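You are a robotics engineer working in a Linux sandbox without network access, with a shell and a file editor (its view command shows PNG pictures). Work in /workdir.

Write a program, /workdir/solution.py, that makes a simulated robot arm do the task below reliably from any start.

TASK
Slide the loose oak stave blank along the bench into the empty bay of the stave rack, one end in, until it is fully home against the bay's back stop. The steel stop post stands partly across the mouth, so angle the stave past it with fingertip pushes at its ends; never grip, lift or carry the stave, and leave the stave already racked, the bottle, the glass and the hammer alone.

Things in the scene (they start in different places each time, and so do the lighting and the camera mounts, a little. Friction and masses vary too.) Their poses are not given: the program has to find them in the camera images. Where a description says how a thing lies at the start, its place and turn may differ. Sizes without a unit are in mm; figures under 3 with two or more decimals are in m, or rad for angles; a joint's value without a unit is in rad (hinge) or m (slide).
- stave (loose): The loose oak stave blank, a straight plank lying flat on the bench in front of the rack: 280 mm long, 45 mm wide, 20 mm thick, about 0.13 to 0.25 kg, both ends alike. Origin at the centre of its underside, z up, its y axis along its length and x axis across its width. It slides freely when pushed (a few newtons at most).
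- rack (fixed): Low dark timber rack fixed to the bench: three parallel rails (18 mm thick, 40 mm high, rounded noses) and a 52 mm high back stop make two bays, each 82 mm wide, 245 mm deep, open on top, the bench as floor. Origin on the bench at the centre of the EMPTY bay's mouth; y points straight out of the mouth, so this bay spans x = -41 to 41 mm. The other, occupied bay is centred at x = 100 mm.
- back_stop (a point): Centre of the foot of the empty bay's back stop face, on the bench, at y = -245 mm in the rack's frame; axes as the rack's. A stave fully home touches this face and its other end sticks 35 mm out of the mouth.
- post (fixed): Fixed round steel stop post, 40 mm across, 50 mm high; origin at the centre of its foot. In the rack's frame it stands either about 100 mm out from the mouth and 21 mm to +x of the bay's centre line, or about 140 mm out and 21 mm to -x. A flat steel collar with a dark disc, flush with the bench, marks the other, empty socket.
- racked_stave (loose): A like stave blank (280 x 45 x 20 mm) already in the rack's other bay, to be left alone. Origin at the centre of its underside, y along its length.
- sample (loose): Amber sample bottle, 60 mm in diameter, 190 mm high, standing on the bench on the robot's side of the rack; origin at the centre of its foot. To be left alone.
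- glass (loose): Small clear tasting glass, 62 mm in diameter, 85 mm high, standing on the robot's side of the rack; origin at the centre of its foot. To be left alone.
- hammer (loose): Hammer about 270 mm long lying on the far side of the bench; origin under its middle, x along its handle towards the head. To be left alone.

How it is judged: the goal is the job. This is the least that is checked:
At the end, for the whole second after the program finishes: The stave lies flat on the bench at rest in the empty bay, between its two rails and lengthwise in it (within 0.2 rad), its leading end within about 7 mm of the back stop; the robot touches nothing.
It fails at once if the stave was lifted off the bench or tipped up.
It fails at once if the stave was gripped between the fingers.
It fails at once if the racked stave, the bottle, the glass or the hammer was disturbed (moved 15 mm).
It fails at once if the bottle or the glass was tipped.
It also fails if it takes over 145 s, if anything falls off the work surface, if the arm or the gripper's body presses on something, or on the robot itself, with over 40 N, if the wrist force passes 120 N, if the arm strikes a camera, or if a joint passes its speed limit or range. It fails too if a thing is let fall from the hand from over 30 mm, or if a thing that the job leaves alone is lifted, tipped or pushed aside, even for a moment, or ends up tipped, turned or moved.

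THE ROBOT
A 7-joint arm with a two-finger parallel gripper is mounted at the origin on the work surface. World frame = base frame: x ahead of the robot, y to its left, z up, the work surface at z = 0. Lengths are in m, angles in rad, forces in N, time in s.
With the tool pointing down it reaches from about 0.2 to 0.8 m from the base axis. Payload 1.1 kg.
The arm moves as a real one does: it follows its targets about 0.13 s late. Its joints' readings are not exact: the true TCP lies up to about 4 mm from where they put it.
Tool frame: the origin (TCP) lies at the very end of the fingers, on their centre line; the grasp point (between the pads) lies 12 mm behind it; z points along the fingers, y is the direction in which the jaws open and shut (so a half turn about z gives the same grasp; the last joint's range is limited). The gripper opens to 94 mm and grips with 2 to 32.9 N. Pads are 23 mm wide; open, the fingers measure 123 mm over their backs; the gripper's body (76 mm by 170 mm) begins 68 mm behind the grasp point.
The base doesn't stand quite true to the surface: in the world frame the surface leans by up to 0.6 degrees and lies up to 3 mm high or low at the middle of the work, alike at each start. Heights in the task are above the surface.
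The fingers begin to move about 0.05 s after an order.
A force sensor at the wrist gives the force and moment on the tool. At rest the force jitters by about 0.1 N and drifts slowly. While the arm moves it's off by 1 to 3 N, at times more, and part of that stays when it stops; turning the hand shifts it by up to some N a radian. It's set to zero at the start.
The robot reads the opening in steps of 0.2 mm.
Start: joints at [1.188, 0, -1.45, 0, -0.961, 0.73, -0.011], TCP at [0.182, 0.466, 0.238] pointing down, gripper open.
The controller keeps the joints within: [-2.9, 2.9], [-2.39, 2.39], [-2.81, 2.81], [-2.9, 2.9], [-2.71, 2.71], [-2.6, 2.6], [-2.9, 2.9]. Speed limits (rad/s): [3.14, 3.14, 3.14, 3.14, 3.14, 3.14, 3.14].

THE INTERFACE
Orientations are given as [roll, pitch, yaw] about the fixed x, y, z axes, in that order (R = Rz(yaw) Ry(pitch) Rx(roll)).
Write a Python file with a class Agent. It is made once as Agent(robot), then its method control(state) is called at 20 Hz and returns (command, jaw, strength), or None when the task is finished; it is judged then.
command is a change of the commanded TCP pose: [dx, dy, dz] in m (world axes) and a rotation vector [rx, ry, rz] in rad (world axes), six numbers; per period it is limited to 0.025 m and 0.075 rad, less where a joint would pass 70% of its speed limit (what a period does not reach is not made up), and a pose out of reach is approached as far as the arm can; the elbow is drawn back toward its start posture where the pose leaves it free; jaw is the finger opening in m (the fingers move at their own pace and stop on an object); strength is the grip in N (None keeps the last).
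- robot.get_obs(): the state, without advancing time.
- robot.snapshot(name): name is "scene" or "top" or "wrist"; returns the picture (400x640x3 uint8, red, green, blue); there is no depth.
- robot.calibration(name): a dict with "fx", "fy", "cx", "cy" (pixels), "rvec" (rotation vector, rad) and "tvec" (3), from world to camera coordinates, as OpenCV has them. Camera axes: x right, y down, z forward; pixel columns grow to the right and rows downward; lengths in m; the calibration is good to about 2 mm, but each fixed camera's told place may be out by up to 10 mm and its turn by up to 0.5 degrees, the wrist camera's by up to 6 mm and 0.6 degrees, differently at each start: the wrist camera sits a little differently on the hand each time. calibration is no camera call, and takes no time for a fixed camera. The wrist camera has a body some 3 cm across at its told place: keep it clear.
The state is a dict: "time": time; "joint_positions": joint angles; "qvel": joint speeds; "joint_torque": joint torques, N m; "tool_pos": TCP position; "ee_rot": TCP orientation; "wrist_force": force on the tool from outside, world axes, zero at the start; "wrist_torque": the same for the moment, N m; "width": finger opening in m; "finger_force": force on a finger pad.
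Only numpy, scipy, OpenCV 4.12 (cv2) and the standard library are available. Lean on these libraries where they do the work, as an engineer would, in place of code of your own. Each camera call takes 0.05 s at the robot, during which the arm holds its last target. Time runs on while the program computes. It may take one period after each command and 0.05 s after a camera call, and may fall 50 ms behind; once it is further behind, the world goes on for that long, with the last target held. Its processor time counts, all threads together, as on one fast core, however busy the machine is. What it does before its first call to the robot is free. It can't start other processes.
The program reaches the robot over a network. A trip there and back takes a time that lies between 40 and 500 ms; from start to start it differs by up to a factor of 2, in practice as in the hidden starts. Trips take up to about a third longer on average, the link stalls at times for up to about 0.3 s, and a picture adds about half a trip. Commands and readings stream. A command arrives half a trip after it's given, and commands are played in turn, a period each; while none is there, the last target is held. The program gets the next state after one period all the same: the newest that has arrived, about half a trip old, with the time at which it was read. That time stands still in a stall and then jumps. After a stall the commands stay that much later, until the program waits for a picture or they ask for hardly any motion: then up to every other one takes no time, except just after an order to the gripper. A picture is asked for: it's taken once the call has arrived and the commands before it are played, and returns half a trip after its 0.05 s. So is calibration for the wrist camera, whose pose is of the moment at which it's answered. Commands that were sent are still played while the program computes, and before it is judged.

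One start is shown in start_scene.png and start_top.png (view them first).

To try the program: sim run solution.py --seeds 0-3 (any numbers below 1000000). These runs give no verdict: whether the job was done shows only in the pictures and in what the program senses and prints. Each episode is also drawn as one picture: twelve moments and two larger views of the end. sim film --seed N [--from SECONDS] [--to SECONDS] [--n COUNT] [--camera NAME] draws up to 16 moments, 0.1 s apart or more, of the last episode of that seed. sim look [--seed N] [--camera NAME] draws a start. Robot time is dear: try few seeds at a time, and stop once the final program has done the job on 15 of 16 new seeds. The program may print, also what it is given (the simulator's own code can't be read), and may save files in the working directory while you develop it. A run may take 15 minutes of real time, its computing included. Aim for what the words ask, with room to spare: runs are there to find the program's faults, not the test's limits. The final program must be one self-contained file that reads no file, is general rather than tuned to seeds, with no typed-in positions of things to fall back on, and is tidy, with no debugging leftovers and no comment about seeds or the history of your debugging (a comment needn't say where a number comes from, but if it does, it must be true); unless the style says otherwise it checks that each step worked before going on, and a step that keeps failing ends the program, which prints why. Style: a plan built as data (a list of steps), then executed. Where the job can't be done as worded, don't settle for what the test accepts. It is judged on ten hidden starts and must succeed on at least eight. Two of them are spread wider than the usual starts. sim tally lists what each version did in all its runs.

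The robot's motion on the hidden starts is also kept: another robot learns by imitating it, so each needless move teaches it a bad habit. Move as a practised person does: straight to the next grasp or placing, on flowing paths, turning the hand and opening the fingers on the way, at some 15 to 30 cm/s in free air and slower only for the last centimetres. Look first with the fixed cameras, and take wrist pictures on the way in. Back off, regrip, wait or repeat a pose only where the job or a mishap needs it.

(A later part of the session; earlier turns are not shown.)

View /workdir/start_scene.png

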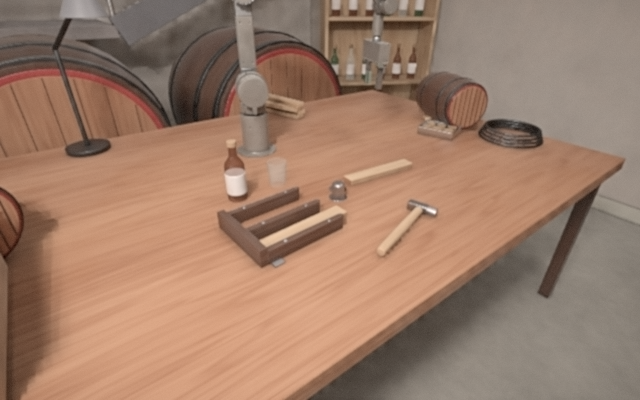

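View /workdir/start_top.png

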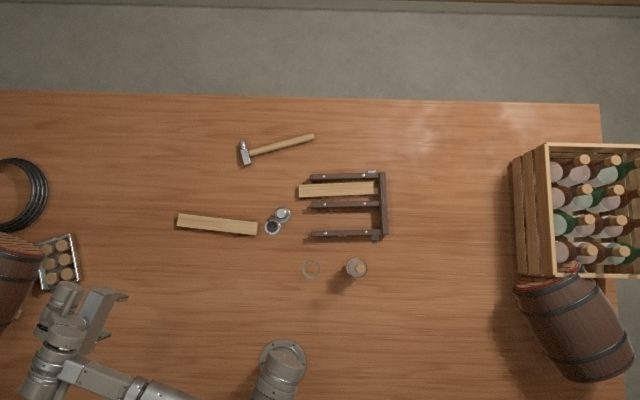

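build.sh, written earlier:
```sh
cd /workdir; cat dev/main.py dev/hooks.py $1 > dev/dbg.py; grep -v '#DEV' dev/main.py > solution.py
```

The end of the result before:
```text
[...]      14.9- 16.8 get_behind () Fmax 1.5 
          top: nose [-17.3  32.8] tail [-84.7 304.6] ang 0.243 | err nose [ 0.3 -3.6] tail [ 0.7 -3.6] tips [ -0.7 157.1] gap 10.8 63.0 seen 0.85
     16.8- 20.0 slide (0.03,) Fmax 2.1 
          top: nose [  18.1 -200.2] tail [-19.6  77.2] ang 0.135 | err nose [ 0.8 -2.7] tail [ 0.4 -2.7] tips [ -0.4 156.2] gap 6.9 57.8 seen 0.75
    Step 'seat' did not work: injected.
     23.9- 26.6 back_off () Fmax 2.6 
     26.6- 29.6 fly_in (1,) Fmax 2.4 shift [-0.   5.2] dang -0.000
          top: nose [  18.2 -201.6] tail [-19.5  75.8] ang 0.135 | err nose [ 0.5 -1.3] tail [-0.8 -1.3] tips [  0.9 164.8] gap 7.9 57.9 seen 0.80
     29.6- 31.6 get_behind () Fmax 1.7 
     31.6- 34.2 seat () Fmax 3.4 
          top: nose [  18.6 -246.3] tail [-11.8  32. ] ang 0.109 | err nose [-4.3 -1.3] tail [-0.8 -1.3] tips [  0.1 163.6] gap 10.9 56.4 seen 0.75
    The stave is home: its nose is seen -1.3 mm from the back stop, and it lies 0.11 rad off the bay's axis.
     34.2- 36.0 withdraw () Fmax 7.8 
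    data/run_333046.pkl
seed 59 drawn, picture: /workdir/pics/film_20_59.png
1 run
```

```bash
cd /workdir; sim film --seed 111 --from 6 --to 20 --n 9 --camera scene; sim film --seed 111 --n 2 --camera scene; sim film --seed 111 --n 2 --camera top; python3 -c "
import cv2,glob,os
f=sorted(glob.glob('pics/*'),key=os.path.getmtime)[-3:]
print([(x,cv2.imread(x).shape) for x in f]); cv2.imwrite('m.png',cv2.imread(f[0]))"
```

View /workdir/m.png

```text
picture: /workdir/pics/part_0_111.png
picture: /workdir/pics/part_1_111.png
picture: /workdir/pics/part_2_111.png
[('pics/part_0_111.png', (900, 1200, 3)), ('pics/part_1_111.png', (450, 1200, 3)), ('pics/part_2_111.png', (450, 1200, 3))]
```

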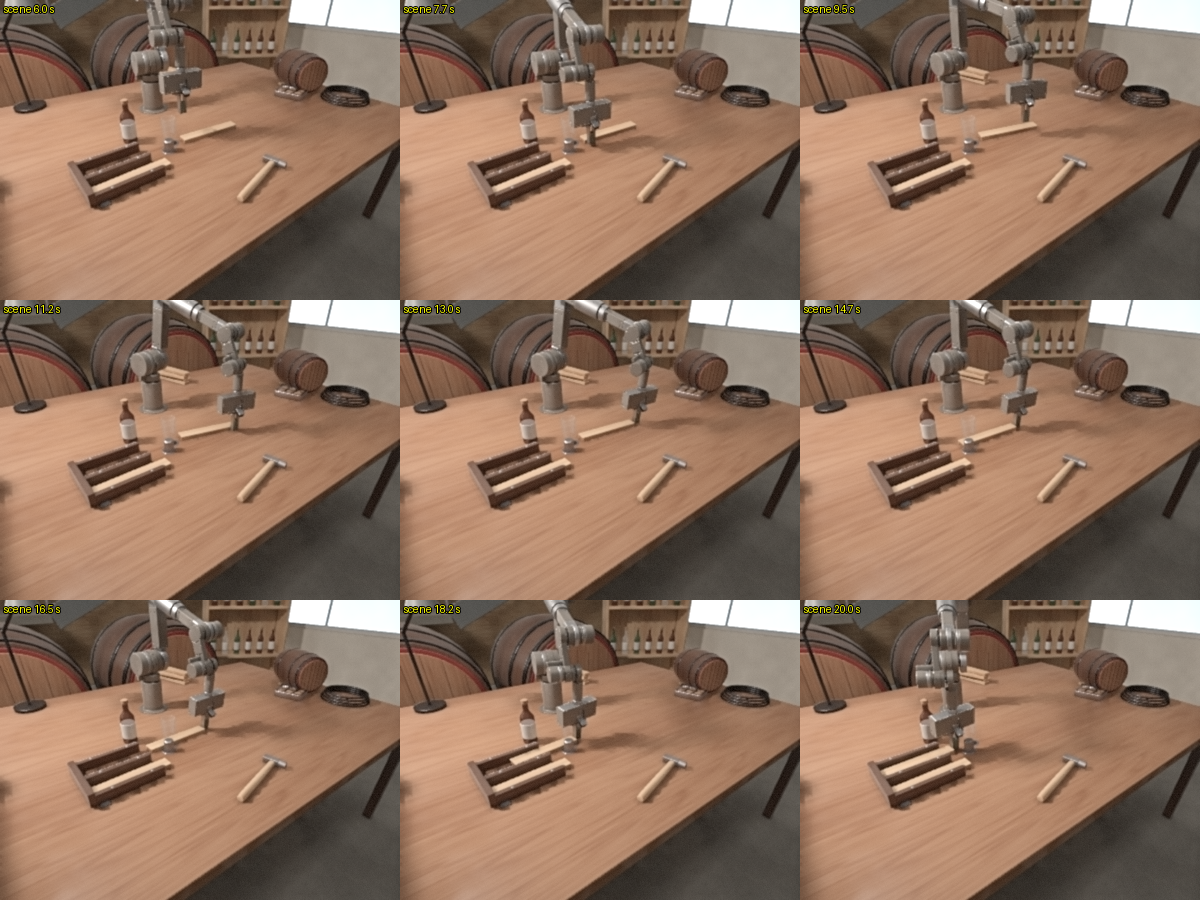

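```bash
cd /workdir; cat > dev/cmp.py <<'E'
import sys,subprocess,cv2,numpy as np
o=[]
for s in sys.argv[1:]:
    row=[]
    for cam,(x,y,w,h) in (('top',(200,120,270,216)),('scene',(100,130,275,220))):
        a=cv2.imread(subprocess.check_output(f'sim film --seed {s} --n 2 --camera {cam}',shell=True,text=True).split()[-1])
        p,q=[cv2.resize(b[y:y+h,x:x+w],(400,320),interpolation=cv2.INTER_CUBIC) for b in (a[:,:600],a[:,600:])]
        row+=[q,np.uint8(np.clip(128+2.5*(q.astype(int)-p),0,255))]
    cv2.putText(row[0],s,(5,20),0,.7,(255,255,255),2);o.append(np.hstack(row))
cv2.imwrite('m.png',np.vstack(o))
E
python3 dev/cmp.py 111 92 3 183; sed -i 's/np.array(\[0.0115, 0.0135\])/np.array([0.0115, 0.0145])/' dev/main.py; sh dev/build.sh; sed -n '1,60p;/^# -* planning/,$p' solution.py
```

View /workdir/m.png

```text
unused: [] long: []
"""Slide an oak stave past a stop post into the empty bay of a rack.

The fingers stay shut and only push.  The leading end (the nose) is nudged
sideways onto a slanted lane that clears the post and the rails, the other end
(the tail) is swung onto the same lane, and the stave is pushed home from behind.

The top camera follows the stave relative to the rack; wrist pictures taken on
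the way in tie that view to the fingertips.  Plans are made in the rack's frame.
"""
from dataclasses import dataclass, replace

import cv2
import numpy as np
from scipy import ndimage
from scipy.integrate import cumulative_trapezoid
from scipy.interpolate import BPoly
from scipy.optimize import least_squares
from scipy.spatial.transform import Rotation

cv2.setNumThreads(1)

# The things (m).  Places are in the rack's frame.
HALF_LENGTH, HALF_WIDTH, THICKNESS = 0.140, 0.0225, 0.020
BAY_HALF_WIDTH, BAY_DEPTH, OTHER_BAY_X = 0.041, 0.245, 0.100
RAIL_XS, RAIL_RADIUS, RAIL_HEIGHT = (-0.050, 0.050, 0.150), 0.009, 0.040
RAIL_ENDS = np.array([(x, -RAIL_RADIUS) for x in RAIL_XS[:2]])
SCREWS = np.array([(x, y) for x in RAIL_XS for y in (-0.050, -0.190)])
SOCKETS = np.array([(0.021, 0.100), (-0.021, 0.140)])
POST_RADIUS, COLLAR_RADIUS = 0.020, 0.029
GLASS_RADIUS, GLASS_HEIGHT = 0.031, 0.085
HANDLE_HALF_SIZE, HEAD_HALF_SIZE = (0.013, 0.118), (0.048, 0.016)
NOSE, TAIL = -1, 1                      # the stave's ends, as signs along its y axis

# The hand (m), with the fingers shut; sizes are across and along the stave.
TIP_HALF_SIZE, BODY_HALF_SIZE = np.array([0.0115, 0.0145]), np.array([0.038, 0.085])
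PAD_HALF_WIDTH, PAD_LENGTH = 0.0102, 0.050      # the face that the wrist camera sees
POINTING_DOWN = Rotation.from_euler("y", np.pi)
UPRIGHT_REACH, HAND_LENGTH = 0.79, 0.28

# The motion (m, rad, s, N).
PERIOD = 0.05
AIR_SPEED, NEAR_SPEED, PUSH_SPEED, SEAT_SPEED, TURN_SPEED = 0.28, 0.15, 0.10, 0.025, 1.1
BENCH_HEIGHT = 0.005                    # the arm's z reading when the fingertips touch the bench
TIP_HEIGHT, HOVER_HEIGHT, HOP_HEIGHT, VIEW_HEIGHT = 0.009, 0.045, 0.075, 0.115
STANDOFF = 0.010                        # gap at which the fingertips come down beside the stave
SWING_PIVOT = 0.074                     # a pushed end turns about a point this far past the middle
SLIDE_PIVOT = 0.070                     # the same while the stave slides lengthwise
GLASS_LEAN = 0.15
SWING_COST = 7
MOUTH_CHECK = 0.030                     # the slide is checked with the nose this far from the mouth
BEHIND = np.array([0, HALF_LENGTH + TIP_HALF_SIZE[1]])      # fingertips against the tail
SEAT_FORCE, JAM_FORCE = 2.5, 20.0


class Failure(Exception):
    """The job cannot go on; the message says why."""


class Setback(Exception):
    """A step did not work; the job goes on with a new plan."""
# ------------------------------------------------------------------ planning
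# A track is an array of the stave's poses (x, y, angle), one per row.

def track_points(track, point):
    """Where a point of the stave's frame lies at each pose of a track."""
    c, s = np.cos(track[:, 2]), np.sin(track[:, 2])
    return track[:, :2] + np.c_[c * point[0] - s * point[1], s * point[0] + c * point[1]]


def seen_from_track(track, points):
    """Points in the stave's frame, indexed [pose, point]."""
    c, s = np.cos(track[:, 2:]), np.sin(track[:, 2:])
    dx, dy = points[:, 0] - track[:, :1], points[:, 1] - track[:, 1:2]
    return np.stack([c * dx + s * dy, c * dy - s * dx], -1)


def swing_track(stave, end, angle):
    """The stave as one end is pushed sideways until it lies at the given angle."""
    angles = np.linspace(stave.angle, angle, 12)
    pivots = np.c_[np.tile(stave.outer((0, -end * SWING_PIVOT)), (len(angles), 1)), angles]
    return np.c_[track_points(pivots, (0, end * SWING_PIVOT)), angles]


def slide_track(stave, steering):
    """The stave as it is pushed home from behind.  Its pivot runs along its axis;
    steering is the tail's sideways travel per forward travel, at even stages."""
    x, y = stave.outer((0, -SLIDE_PIVOT))
    travel = np.linspace(0, y + BAY_DEPTH - (HALF_LENGTH - SLIDE_PIVOT), 60)
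    slopes = np.interp(np.linspace(0, 1, len(travel)), np.linspace(0, 1, len(steering)), steering)
    sideways = cumulative_trapezoid(slopes, travel, initial=0)
    angles = stave.angle - sideways / (SLIDE_PIVOT + HALF_LENGTH)
    pivots = np.c_[x + cumulative_trapezoid(np.tan(angles), travel, initial=0), y - travel, angles]
    return np.c_[track_points(pivots, (0, SLIDE_PIVOT)), angles]


def gaps(scene, track):
    """The stave's gaps at each pose: to the post and the rails' rounded ends, which
    its nose could run into; to the bay's walls; and to the loose things."""
    def to_discs(centres, radius):
        return box_distance(seen_from_track(track, centres), (HALF_WIDTH, HALF_LENGTH)) - radius

    fixed = [to_discs(scene.post[None], POST_RADIUS), to_discs(RAIL_ENDS, RAIL_RADIUS)]
    walls = []
    for side in (-1, 1):
        x, y = track_points(track, (side * HALF_WIDTH, -HALF_LENGTH)).T
        walls.append(BAY_HALF_WIDTH - side * x + 2 * np.maximum(y + RAIL_RADIUS, 0))
    racked_end = np.array([(OTHER_BAY_X, 2 * HALF_LENGTH - BAY_DEPTH)])
    loose = [to_discs(scene.glassware, GLASS_RADIUS), to_discs(racked_end, HALF_WIDTH + 0.01),
             to_discs(scene.hammer, HEAD_HALF_SIZE[1]).min(1, keepdims=True)]
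    return np.hstack(fixed), np.column_stack(walls), np.hstack(loose)


@dataclass(frozen=True)
class Route:
    """A way home: sideways pushes, as (end, angle reached), and then the slide."""
    swings: list
    slide: np.ndarray
    cost: float         # grows with tight gaps and with steering
    nose_gap: float     # the least, to the post and the rails' ends
    passable: bool


def best_route(scene, stave, ends):
    """The roomiest route that begins with sideways pushes at the given ends."""
    fixed_discs = np.vstack([scene.post, RAIL_ENDS])

    def tracks(choice):
        pose, swings = stave, []
        for end, angle in zip(ends, choice):
            swings.append(swing_track(pose, end, angle))
            pose = Pose(*swings[-1][-1])
        return swings + [slide_track(pose, choice[len(ends):])]

    def costs(choice):
        *swings, slide = tracks(choice)
        track = np.vstack(swings + [slide])
        fixed, walls, loose = gaps(scene, track)
        discs = seen_from_track(track, fixed_discs)
        head_on = np.interp(discs[..., 1], (-HALF_LENGTH + 0.02, -HALF_LENGTH + 0.06), (1.5, 0.7))
        finger = box_distance(discs[:, :1] - BEHIND, TIP_HALF_SIZE) - POST_RADIUS
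        tight = np.hstack([head_on * np.maximum(0.011 - fixed, 0), np.maximum(0.003 - walls, 0),
                           1.5 * np.maximum(0.012 - loose, 0), np.maximum(0.012 - finger, 0)])
        spacing = abs(slide[0, 1] - slide[1, 1]) / 0.007
        return np.r_[1000 * np.sqrt(spacing) * tight.ravel(),
                     8 * np.diff(np.r_[stave.angle, choice[:len(ends)]]),
                     30 * choice[len(ends):], 50 * slide[-1, 2]]

    def off_lane(angles):
        """Distance from a straight, slanted lane on the open side of the post."""
        x, y, angle = tracks(np.r_[angles, 0, 0])[-1][0]
        slant = 0.14 * np.sign(scene.post[0])
        return np.r_[x + slant * (y + 0.1) + 0.2 * (angle - slant), 0.05 * (angle - slant),
                     0.002 * angles]

    angles = least_squares(off_lane, np.zeros(len(ends)), max_nfev=4).x if ends else []
    limits = np.r_[np.full(len(ends), np.inf), np.full(6, 0.3)]
    fit = least_squares(costs, np.r_[angles, np.zeros(6)], bounds=(-limits, limits),
                        method="dogbox", ftol=1e-3, max_nfev=12)
    *swings, slide = tracks(fit.x)
    track = np.vstack(swings + [slide])
    fixed, walls, loose = gaps(scene, track)
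    ahead = seen_from_track(track, fixed_discs)[..., 1] < 0.005 - HALF_LENGTH
    nose_gap = fixed[ahead].min(initial=np.inf)
    # The stave's sides may be guided by the post and the rails, but touch nothing loose.
    passable = (nose_gap > -0.001 and fixed.min() > -0.005 and walls.min() > -0.015
                and loose.min() > 0.0005)
    return Route(list(zip(ends, fit.x)), slide, fit.cost, nose_gap, passable)


def choose_route(scene, stave):
    """The best route, with no more pushes than are worth their while."""
    orders = [(), (TAIL,)]
    if stave.outer((0, -HALF_LENGTH))[1] > 0:
        orders += [(NOSE,), (NOSE, TAIL), (TAIL, NOSE, TAIL)]
    routes = [route for ends in orders if (route := best_route(scene, stave, ends)).passable]
    if not routes:
        raise Failure("there is no way past the post into the bay without touching "
                      "a thing that is to be left alone")
    return min(routes, key=lambda route: route.cost + SWING_COST * len(route.swings) ** 2)


def side_contact(scene, track, end):
    """Where the fingertips come down and where they push for a swing, in the stave's frame."""
    side = end * np.sign(track[-1, 2] - track[0, 2])
    discs = np.vstack([at_height(scene.glassware, GLASS_RADIUS),
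                       at_height(scene.hammer, HEAD_HALF_SIZE[1]),
                       at_height(scene.post, POST_RADIUS)])
    options = []
    for inset in (0.022, 0.035, 0.050, 0.065):
        contact = np.array([side * (HALF_WIDTH + TIP_HALF_SIZE[0]), end * (HALF_LENGTH - inset)])
        landing = contact + (side * STANDOFF, 0)
        room = box_distance(seen_from_track(track, discs) - landing, TIP_HALF_SIZE) - discs[:, 2]
        options.append((min(room.min(), 0.012), landing, contact))
    room, landing, contact = max(options, key=lambda option: option[0])
    if room < 0:
        raise Failure("there is no room for the fingertips beside the stave")
    return (landing if room > 0.006 else (landing + contact) / 2), contact


def lean_from_glassware(scene, track, contact):
    """A lean (across, along the stave) that keeps the hand's body off the glass in a push."""
    places = (seen_from_track(track, scene.glassware) - contact).reshape(-1, 2)
    if box_distance(places, BODY_HALF_SIZE).min() > GLASS_RADIUS + 0.012:
        return np.zeros(2)
    return -GLASS_LEAN * unit(places[np.linalg.norm(places, axis=1).argmin()])


@dataclass(frozen=True)
class Step:
    """One entry of a plan: the name of an Agent method, and its arguments."""
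    action: str
    arguments: tuple = ()


def make_plan(scene, stave):
    swings = choose_route(scene, stave).swings
    ends = tuple(end for end, _ in swings)
    plan = [Step("fly_in", (ends[0] if ends else TAIL,))]
    for i in range(len(ends)):
        if i:
            plan.append(Step("change_ends", (ends[i:],)))
        plan.append(Step("swing", (ends[i:],)))
    plan.append(Step("get_behind"))
    if stave.outer((0, -HALF_LENGTH))[1] > 2 * MOUTH_CHECK:
        plan.append(Step("slide", (MOUTH_CHECK,)))
    return plan + [Step("seat"), Step("withdraw")]


# -------------------------------------------------------------------- motion

def waypoint(place, turn, speed):
    """A row of a path: place, rotation vector from pointing down, speed on the way there."""
    return np.r_[place, (turn * POINTING_DOWN.inv()).as_rotvec(), speed]


def rounded(path):
    """A smooth curve between a path's ends, drawn towards its other waypoints."""
    return BPoly(np.array(path)[:, None], (0, 1))(np.linspace(0, 1, 25)[1:])


class Arm:
    """Streams smooth paths.  The methods that take time are generators of commands."""

    def __init__(self, robot):
        self.robot = robot
        self.target = self.measured()

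    def measured(self):
        state = self.robot.get_obs()
        return waypoint(state["tool_pos"], Rotation.from_euler("xyz", state["ee_rot"]), AIR_SPEED)

    def force(self):
        return np.array(self.robot.get_obs()["wrist_force"])

    def follow(self, path, guarded=True):
        path = np.vstack([self.target, *path])
        steps = np.diff(path, axis=0)
        times = np.r_[0, np.cumsum(np.maximum(
            np.linalg.norm(steps[:, :3], axis=1) / path[1:, 6],
            np.linalg.norm(steps[:, 3:6], axis=1) / TURN_SPEED) + 1e-6)]
        ticks = np.arange(-2 * PERIOD, times[-1] + 4 * PERIOD, PERIOD)
        poses = np.column_stack([np.interp(ticks, times, column) for column in path.T])
        for pose in ndimage.convolve1d(poses, np.hanning(9)[1:-1] / 4, axis=0, mode="nearest"):
            if guarded and np.linalg.norm(self.force()) > JAM_FORCE:
                raise Setback("the fingertips met an obstacle")
            turn = Rotation.from_rotvec(pose[3:6]) * Rotation.from_rotvec(self.target[3:6]).inv()
            command = np.r_[pose[:3] - self.target[:3], turn.as_rotvec()]
            self.target = pose
            yield command

    def hold(self, periods):
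        for _ in range(periods):
            yield np.zeros(6)

    def arrive(self, joint_speed=np.inf):
        """Wait until the readings, which come late, show the arm near its target."""
        for _ in range(50):
            near = np.linalg.norm(self.measured()[:3] - self.target[:3]) < 0.012
            if near and np.abs(self.robot.get_obs()["qvel"]).max() < joint_speed:
                return
            yield from self.hold(1)
        raise Setback("the arm did not reach its target")

    def settle(self):
        yield from self.arrive(joint_speed=0.015)


# ------------------------------------------------------------------- the job

class Agent:
    ATTEMPTS = 4

    def __init__(self, robot):
        self.robot = robot
        self.arm = Arm(robot)
        self.scene = self.top_camera = self.wrist_mount = None
        self.stave = None           # in the rack's frame
        self.rack = None            # in the frame of the arm's readings
        self.contact = BEHIND       # the fingertips on the tail, in the stave's frame
        self.commands = self.run()

    def control(self, state):
        command = next(self.commands, None)
        return None if command is None else (command, 0.0, 20.0)

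    def run(self):
        try:
            self.look_around()
            for _ in range(self.ATTEMPTS):
                try:
                    for step in make_plan(self.scene, self.stave):
                        yield from getattr(self, step.action)(*step.arguments)
                    return
                except Setback as setback:
                    print(f"Step '{step.action}' did not work: {setback}.")
                    yield from self.back_off()
            raise Failure(f"step '{step.action}' keeps failing")
        except (Failure, Setback) as failure:
            print(f"Stopped: {failure}.")

    # Looking.

    def top_picture(self):
        return Picture(self.robot.snapshot("top"), self.top_camera)

    def look_around(self):
        self.top_camera = Camera.from_calibration(self.robot.calibration("top"))
        self.scene, self.stave = survey(self.top_picture())
        self.rack = self.scene.rack
        state = self.robot.get_obs()
        to_tool = Rotation.from_euler("xyz", state["ee_rot"]).inv()
        told = Camera.from_calibration(self.robot.calibration("wrist"))
        told = told.moved(to_tool, -to_tool.apply(state["tool_pos"]))
        self.wrist_mount = fit_wrist_mount(Picture(self.robot.snapshot("wrist"), told),
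                                           state["width"])

    def look_from_top(self):
        seen = fit_stave(self.top_picture(), self.scene.rack.outer_pose(self.stave))
        self.stave = self.scene.rack.inner_pose(seen)

    def checked_route(self, ends=()):
        route = best_route(self.scene, self.stave, ends)
        if not route.passable:
            raise Setback("the stave is not in line with the way past the post")
        return route

    # Poses of the hand.

    def hand_at(self, point, height, speed, lean=(0, 0), stave=None):
        """The waypoint with the fingertips at a point of the stave's frame, square to it."""
        stave = self.rack.outer_pose(stave or self.stave)
        place = stave.outer(point)
        # Far out, the top of the hand leans towards the base.
        beyond = max(np.linalg.norm(place) - UPRIGHT_REACH, 0)
        across, along = lean - stave.axes @ unit(place) * beyond / HAND_LENGTH
        turn = Rotation.from_euler("xyz", (-along, across, stave.angle)) * POINTING_DOWN
        corner_drop = np.abs((across, along)) @ TIP_HALF_SIZE
        return waypoint(np.r_[place, BENCH_HEIGHT + height + 0.7 * corner_drop], turn, speed)

    def pushing(self, track, contact, lean, speeds=PUSH_SPEED):
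        return [self.hand_at(contact, TIP_HEIGHT, speed, lean, Pose(*pose))
                for pose, speed in zip(track, np.broadcast_to(speeds, len(track)))]

    def fingertips(self):
        """The fingertips' place in the stave's frame."""
        return self.stave.inner(self.rack.inner(self.arm.target[:2]))

    def next_swing(self, ends):
        track = swing_track(self.stave, *self.checked_route(ends).swings[0])
        landing, contact = side_contact(self.scene, track, ends[0])
        return track, landing, contact, lean_from_glassware(self.scene, track, contact)

    def way_up(self, point):
        """A low and a high waypoint at a point of the stave's frame, without turning the hand."""
        way = np.array([self.hand_at(point, TIP_HEIGHT + 0.003, PUSH_SPEED),
                        self.hand_at(point, HOP_HEIGHT, AIR_SPEED)])
        way[:, 3:6] = self.arm.target[3:6]
        return way

    def hop_to(self, point, lean):
        """A path from beside the stave, up and over it, to above a point of its frame."""
        low, high = self.way_up(self.fingertips() * (1.25, 1))
        return rounded([self.arm.target, low, high, high,
                        self.hand_at(point, HOP_HEIGHT, AIR_SPEED, lean),
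                        self.hand_at(point, HOVER_HEIGHT, AIR_SPEED, lean)])

    def descent_to(self, point, lean):
        """A path from above the stave down to a point beside it."""
        above = self.hand_at(point, self.arm.target[2] - BENCH_HEIGHT, AIR_SPEED, lean)
        low = self.hand_at(point, THICKNESS + 0.015, NEAR_SPEED, lean)
        return [*rounded([self.arm.target, above, low]),
                self.hand_at(point, TIP_HEIGHT, PUSH_SPEED, lean)]

    # Steps.

    def fly_in(self, end):
        """Come in over one end, where a wrist picture ties the top view to the hand."""
        point = (-0.04, end * 0.105)
        view = self.hand_at(point, VIEW_HEIGHT, NEAR_SPEED)
        bend = self.hand_at(point, VIEW_HEIGHT + 0.04, AIR_SPEED)
        bend[:2] += 0.15 * (self.arm.target[:2] - bend[:2])
        yield from self.arm.follow(rounded([self.arm.target, bend, view]))
        yield from self.arm.arrive()
        image = self.robot.snapshot("wrist")
        yield from self.arm.settle()
        state = self.robot.get_obs()
        self.arm.target = self.arm.measured()
        camera = self.wrist_mount.moved(Rotation.from_euler("xyz", state["ee_rot"]),
                                        state["tool_pos"] - np.array([0, 0, BENCH_HEIGHT]))
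        expected = self.rack.outer_pose(self.stave)
        seen = fit_stave(Picture(image, camera), expected, (45, 12, 4, 2))
        shift = seen.outer((0, end * HALF_LENGTH)) - expected.outer((0, end * HALF_LENGTH))
        if np.linalg.norm(shift) > 0.035 or abs(seen.angle - expected.angle) > 0.05:
            raise Setback("the wrist and top cameras disagree about the stave")
        self.rack = Pose(*(self.rack.xy + shift), self.rack.angle)

    def swing(self, ends):
        """Come down beside the first of the ends and push it sideways."""
        track, landing, contact, lean = self.next_swing(ends)
        to_go = np.abs(track[:, 2] - track[-1, 2]) * (SWING_PIVOT + HALF_LENGTH)
        speeds = np.interp(to_go, (0, 0.02), (PUSH_SPEED / 2, PUSH_SPEED))
        speeds[0] = PUSH_SPEED / 2
        yield from self.arm.follow(self.descent_to(landing, lean)
                                   + self.pushing(track, contact, lean, speeds))
        self.stave = Pose(*track[-1])

    def change_ends(self, ends):
        """Hop to the other end; with the hand out of the view, check the last swing."""
        _, landing, _, lean = self.next_swing(ends)
        yield from self.arm.follow(self.hop_to(landing, lean))
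        self.look_from_top()

    def get_behind(self):
        """Bring the fingertips behind the tail and check that the stave is in line."""
        behind, tips = BEHIND + (0, STANDOFF), self.fingertips()
        lean = lean_from_glassware(self.scene, self.checked_route().slide, BEHIND)
        if self.arm.target[2] - BENCH_HEIGHT > THICKNESS:
            path = self.descent_to(behind, lean)
        elif tips[1] < 0:
            path = [*self.hop_to(behind, lean), self.hand_at(behind, TIP_HEIGHT, NEAR_SPEED, lean)]
        else:
            wide, far = 1.5 * tips[0], behind[1] + 0.012
            path = rounded([self.arm.target] + [
                self.hand_at(point, TIP_HEIGHT, NEAR_SPEED, lean)
                for point in ((wide, tips[1]), (wide, far), (tips[0], far), behind)])
        yield from self.arm.follow(path)
        self.look_from_top()
        gap = self.checked_route().nose_gap
        if gap < 0.002 and choose_route(self.scene, self.stave).nose_gap > gap + 0.002:
            raise Setback("the stave would pass too close to the post or a rail")

    def slide(self, nose_y):
        """Push from behind until the nose is at the given y."""
        track = self.checked_route().slide
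        lean = lean_from_glassware(self.scene, track, BEHIND)
        track = track[track_points(track, (0, -HALF_LENGTH))[:, 1] >= nose_y]
        yield from self.arm.follow([self.hand_at(BEHIND, TIP_HEIGHT, PUSH_SPEED / 2, lean),
                                    *self.pushing(track, BEHIND, lean)])
        yield from self.arm.hold(6)
        self.stave = Pose(*track[-1])
        self.look_from_top()
        if np.any(np.abs(self.fingertips() - BEHIND) > (0.015, 0.009)):
            raise Setback("the fingertips slipped on the tail")
        self.contact = self.fingertips()

    def seat(self):
        """Push the last stretch, slowing down, until the back stop is felt."""
        track = self.checked_route().slide
        lean = lean_from_glassware(self.scene, track, BEHIND)
        speeds = np.interp(track[:, 1] - track[-1, 1], (0.004, 0.03), (SEAT_SPEED, PUSH_SPEED))
        sliding_force = self.arm.force()
        path = self.pushing(track, self.contact, lean, speeds)
        self.stave = Pose(*track[-1])
        for press in np.arange(0.002, 0.011, 0.002):
            path.append(self.hand_at(self.contact - (0, press), TIP_HEIGHT, SEAT_SPEED, lean))
            yield from self.arm.follow(path)
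            yield from self.arm.hold(6)
            yield from self.arm.settle()
            if (self.arm.force() - sliding_force)[:2] @ self.rack.axes[1] > SEAT_FORCE:
                return
            path = []
        raise Setback("the back stop was not felt")

    def withdraw(self):
        """Leave the stave and check that it lies home."""
        low, high = self.way_up(self.fingertips() + (0, STANDOFF))
        yield from self.arm.follow(rounded([self.arm.target, low, low, high]), guarded=False)
        self.look_from_top()
        nose = self.stave.outer((0, -HALF_LENGTH))
        short = nose[1] + BAY_DEPTH
        if short > 0.006 or abs(nose[0]) > BAY_HALF_WIDTH:
            raise Setback("the stave is not home")
        print(f"The stave is home: its nose is seen {1000 * short:.1f} mm from the back stop, "
              f"and it lies {abs(self.stave.angle):.2f} rad off the bay's axis.")

    def back_off(self):
        """Take the load off the fingertips, leave the top view, and find the stave again."""
        here = self.arm.measured()
        above = np.r_[here[:2], VIEW_HEIGHT + 0.02, here[3:]]
        x, y = self.rack.inner(here[:2])
        clear = np.r_[self.rack.outer((x, max(y, 0.35))), above[2:]]
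        yield from self.arm.follow([here, above, clear], guarded=False)
        self.stave = find_stave(self.top_picture(), self.scene)
```

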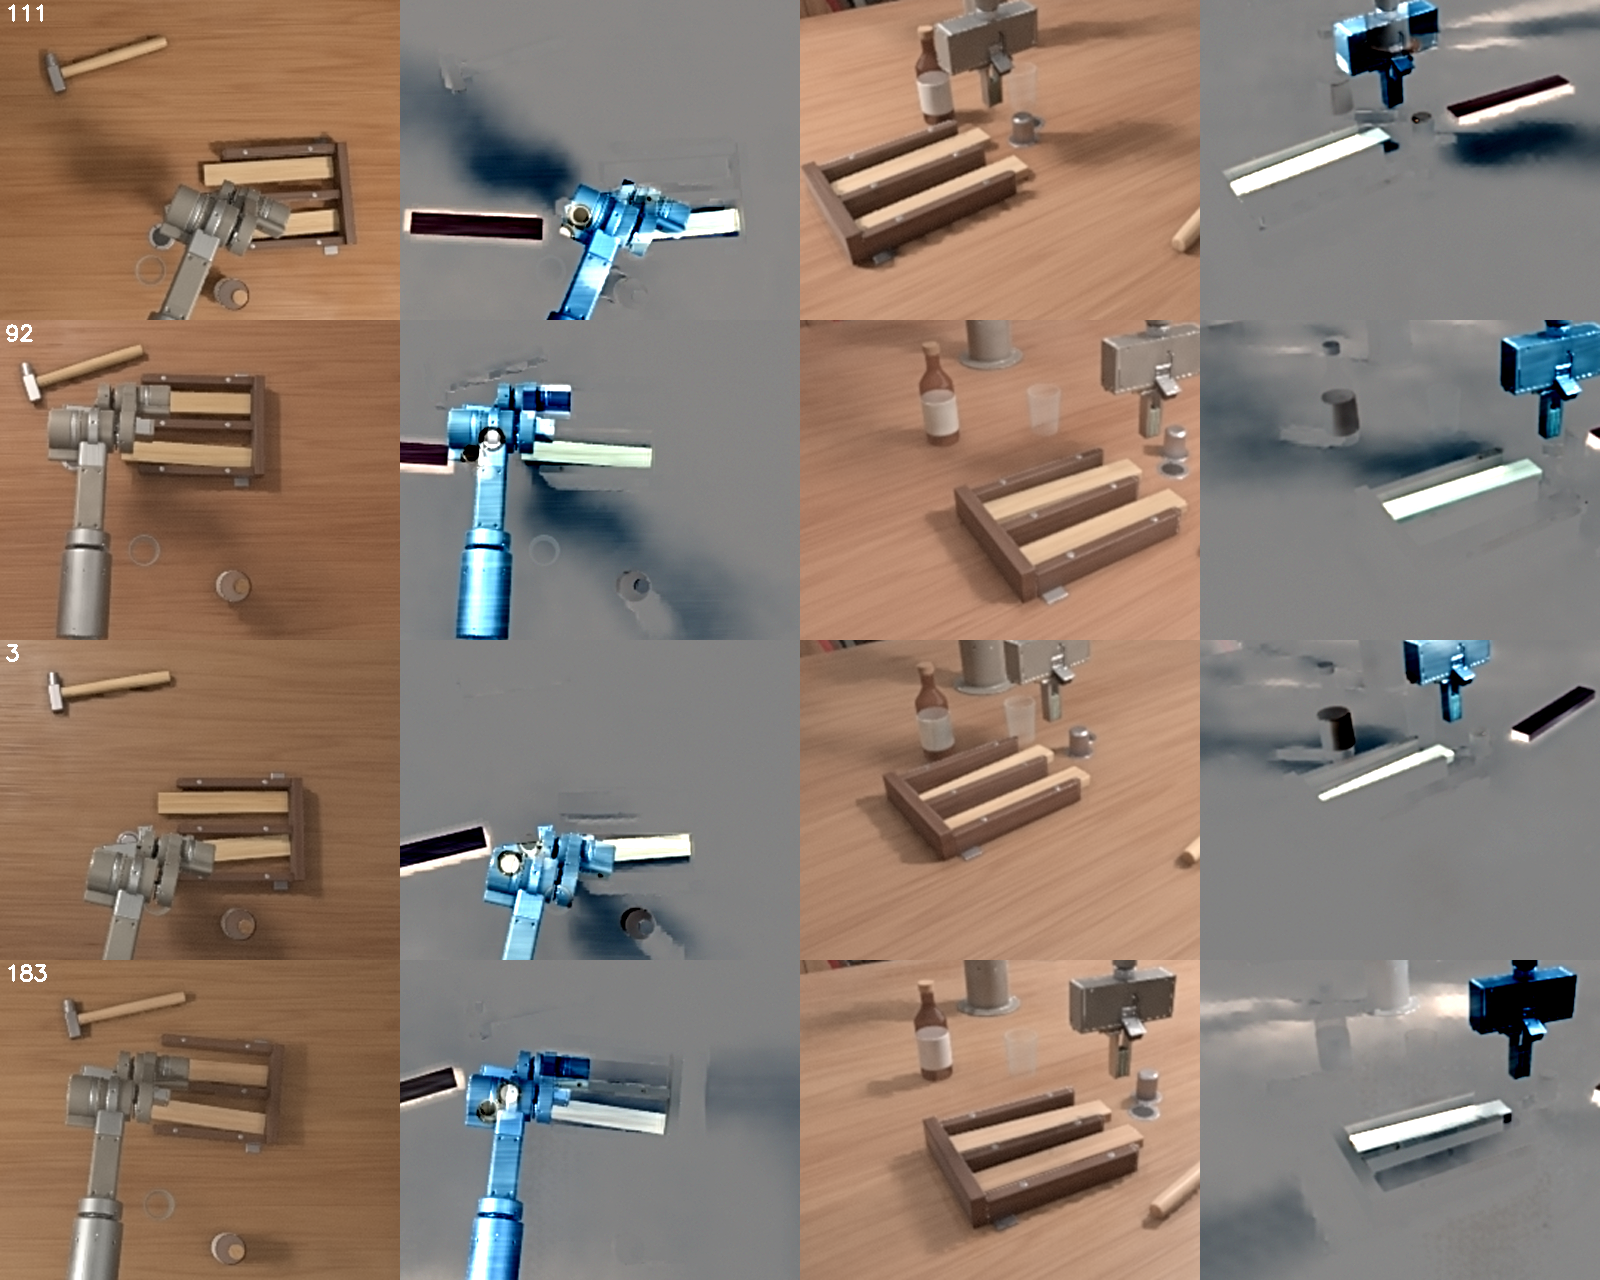

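```bash
cd /workdir; PYTHONPATH=dev python3 - <<'E'
from ed import *
rep("GLASS_LEAN = 0.15\n","GLASS_LEAN = 0.15                       # of the hand, away from a glass that stands close\n")
rep("SWING_COST = 7\n","SWING_COST = 7                          # weighs the number of pushes against a route's cost\n")
block("    discs = np.vstack([at_height","    options = []",'''    discs = np.vstack([scene.glassware, scene.hammer, scene.post])
    radii = np.repeat((GLASS_RADIUS, HEAD_HALF_SIZE[1], POST_RADIUS),
                      (len(scene.glassware), len(scene.hammer), 1))
''')
rep("- discs[:, 2]","- radii")
rep("        gap = self.checked_route().nose_gap","        self.contact = BEHIND\n        gap = self.checked_route().nose_gap")
rep("        self.contact = BEHIND       #","        self.contact = None         #")
rep("relative to the rack; wrist pictures taken on\nthe way in tie that","relative to the rack; a wrist picture taken on\nthe way in ties that")
save()
E
sh dev/build.sh && grep -n "DEV\|seed" solution.py; sim run solution.py --seeds 1000-1003;  python3 dev/cmp.py 1000 1001 1002 1003
```

View /workdir/m.png

```text
unused: [] long: []
seed 1000: ran (24.81 s, 0.84 s of it while the program computed)
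  peaks (forces smoothed over 0.04 s; joint_speed as a share of its limit): {'wrist_N': 7.27, 'joint_speed': 0.2}
  printed:
    The stave is home: its nose is seen -0.6 mm from the back stop, and it lies 0.11 rad off the bay's axis.
seed 1001: ran (34.88 s, 0.94 s of it while the program computed)
  peaks (forces smoothed over 0.04 s; joint_speed as a share of its limit): {'wrist_N': 10.81, 'joint_speed': 0.19}
  printed:
    Step 'withdraw' did not work: the stave is not home.
    The stave is home: its nose is seen 0.7 mm from the back stop, and it lies 0.03 rad off the bay's axis.
seed 1002: ran (27.46 s, 0.91 s of it while the program computed)
  peaks (forces smoothed over 0.04 s; joint_speed as a share of its limit): {'wrist_N': 6.08, 'joint_speed': 0.21}
  printed:
    The stave is home: its nose is seen -0.0 mm from the back stop, and it lies 0.09 rad off the bay's axis.
seed 1003: ran (27.32 s, 0.86 s of it while the program computed)
  peaks (forces smoothed over 0.04 s; joint_speed as a share of its limit): {'wrist_N': 11.93, 'joint_speed': 0.21}
  printed:
    The stave is home: its nose is seen 0.4 mm from the back stop, and it lies 0.09 rad off the bay's axis.
seed 1000 drawn, picture: /workdir/pics/film_24_1000.png
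seed 1001 drawn, picture: /workdir/pics/film_24_1001.png
seed 1002 drawn, picture: /workdir/pics/film_24_1002.png
seed 1003 drawn, picture: /workdir/pics/film_24_1003.png
4 run
```

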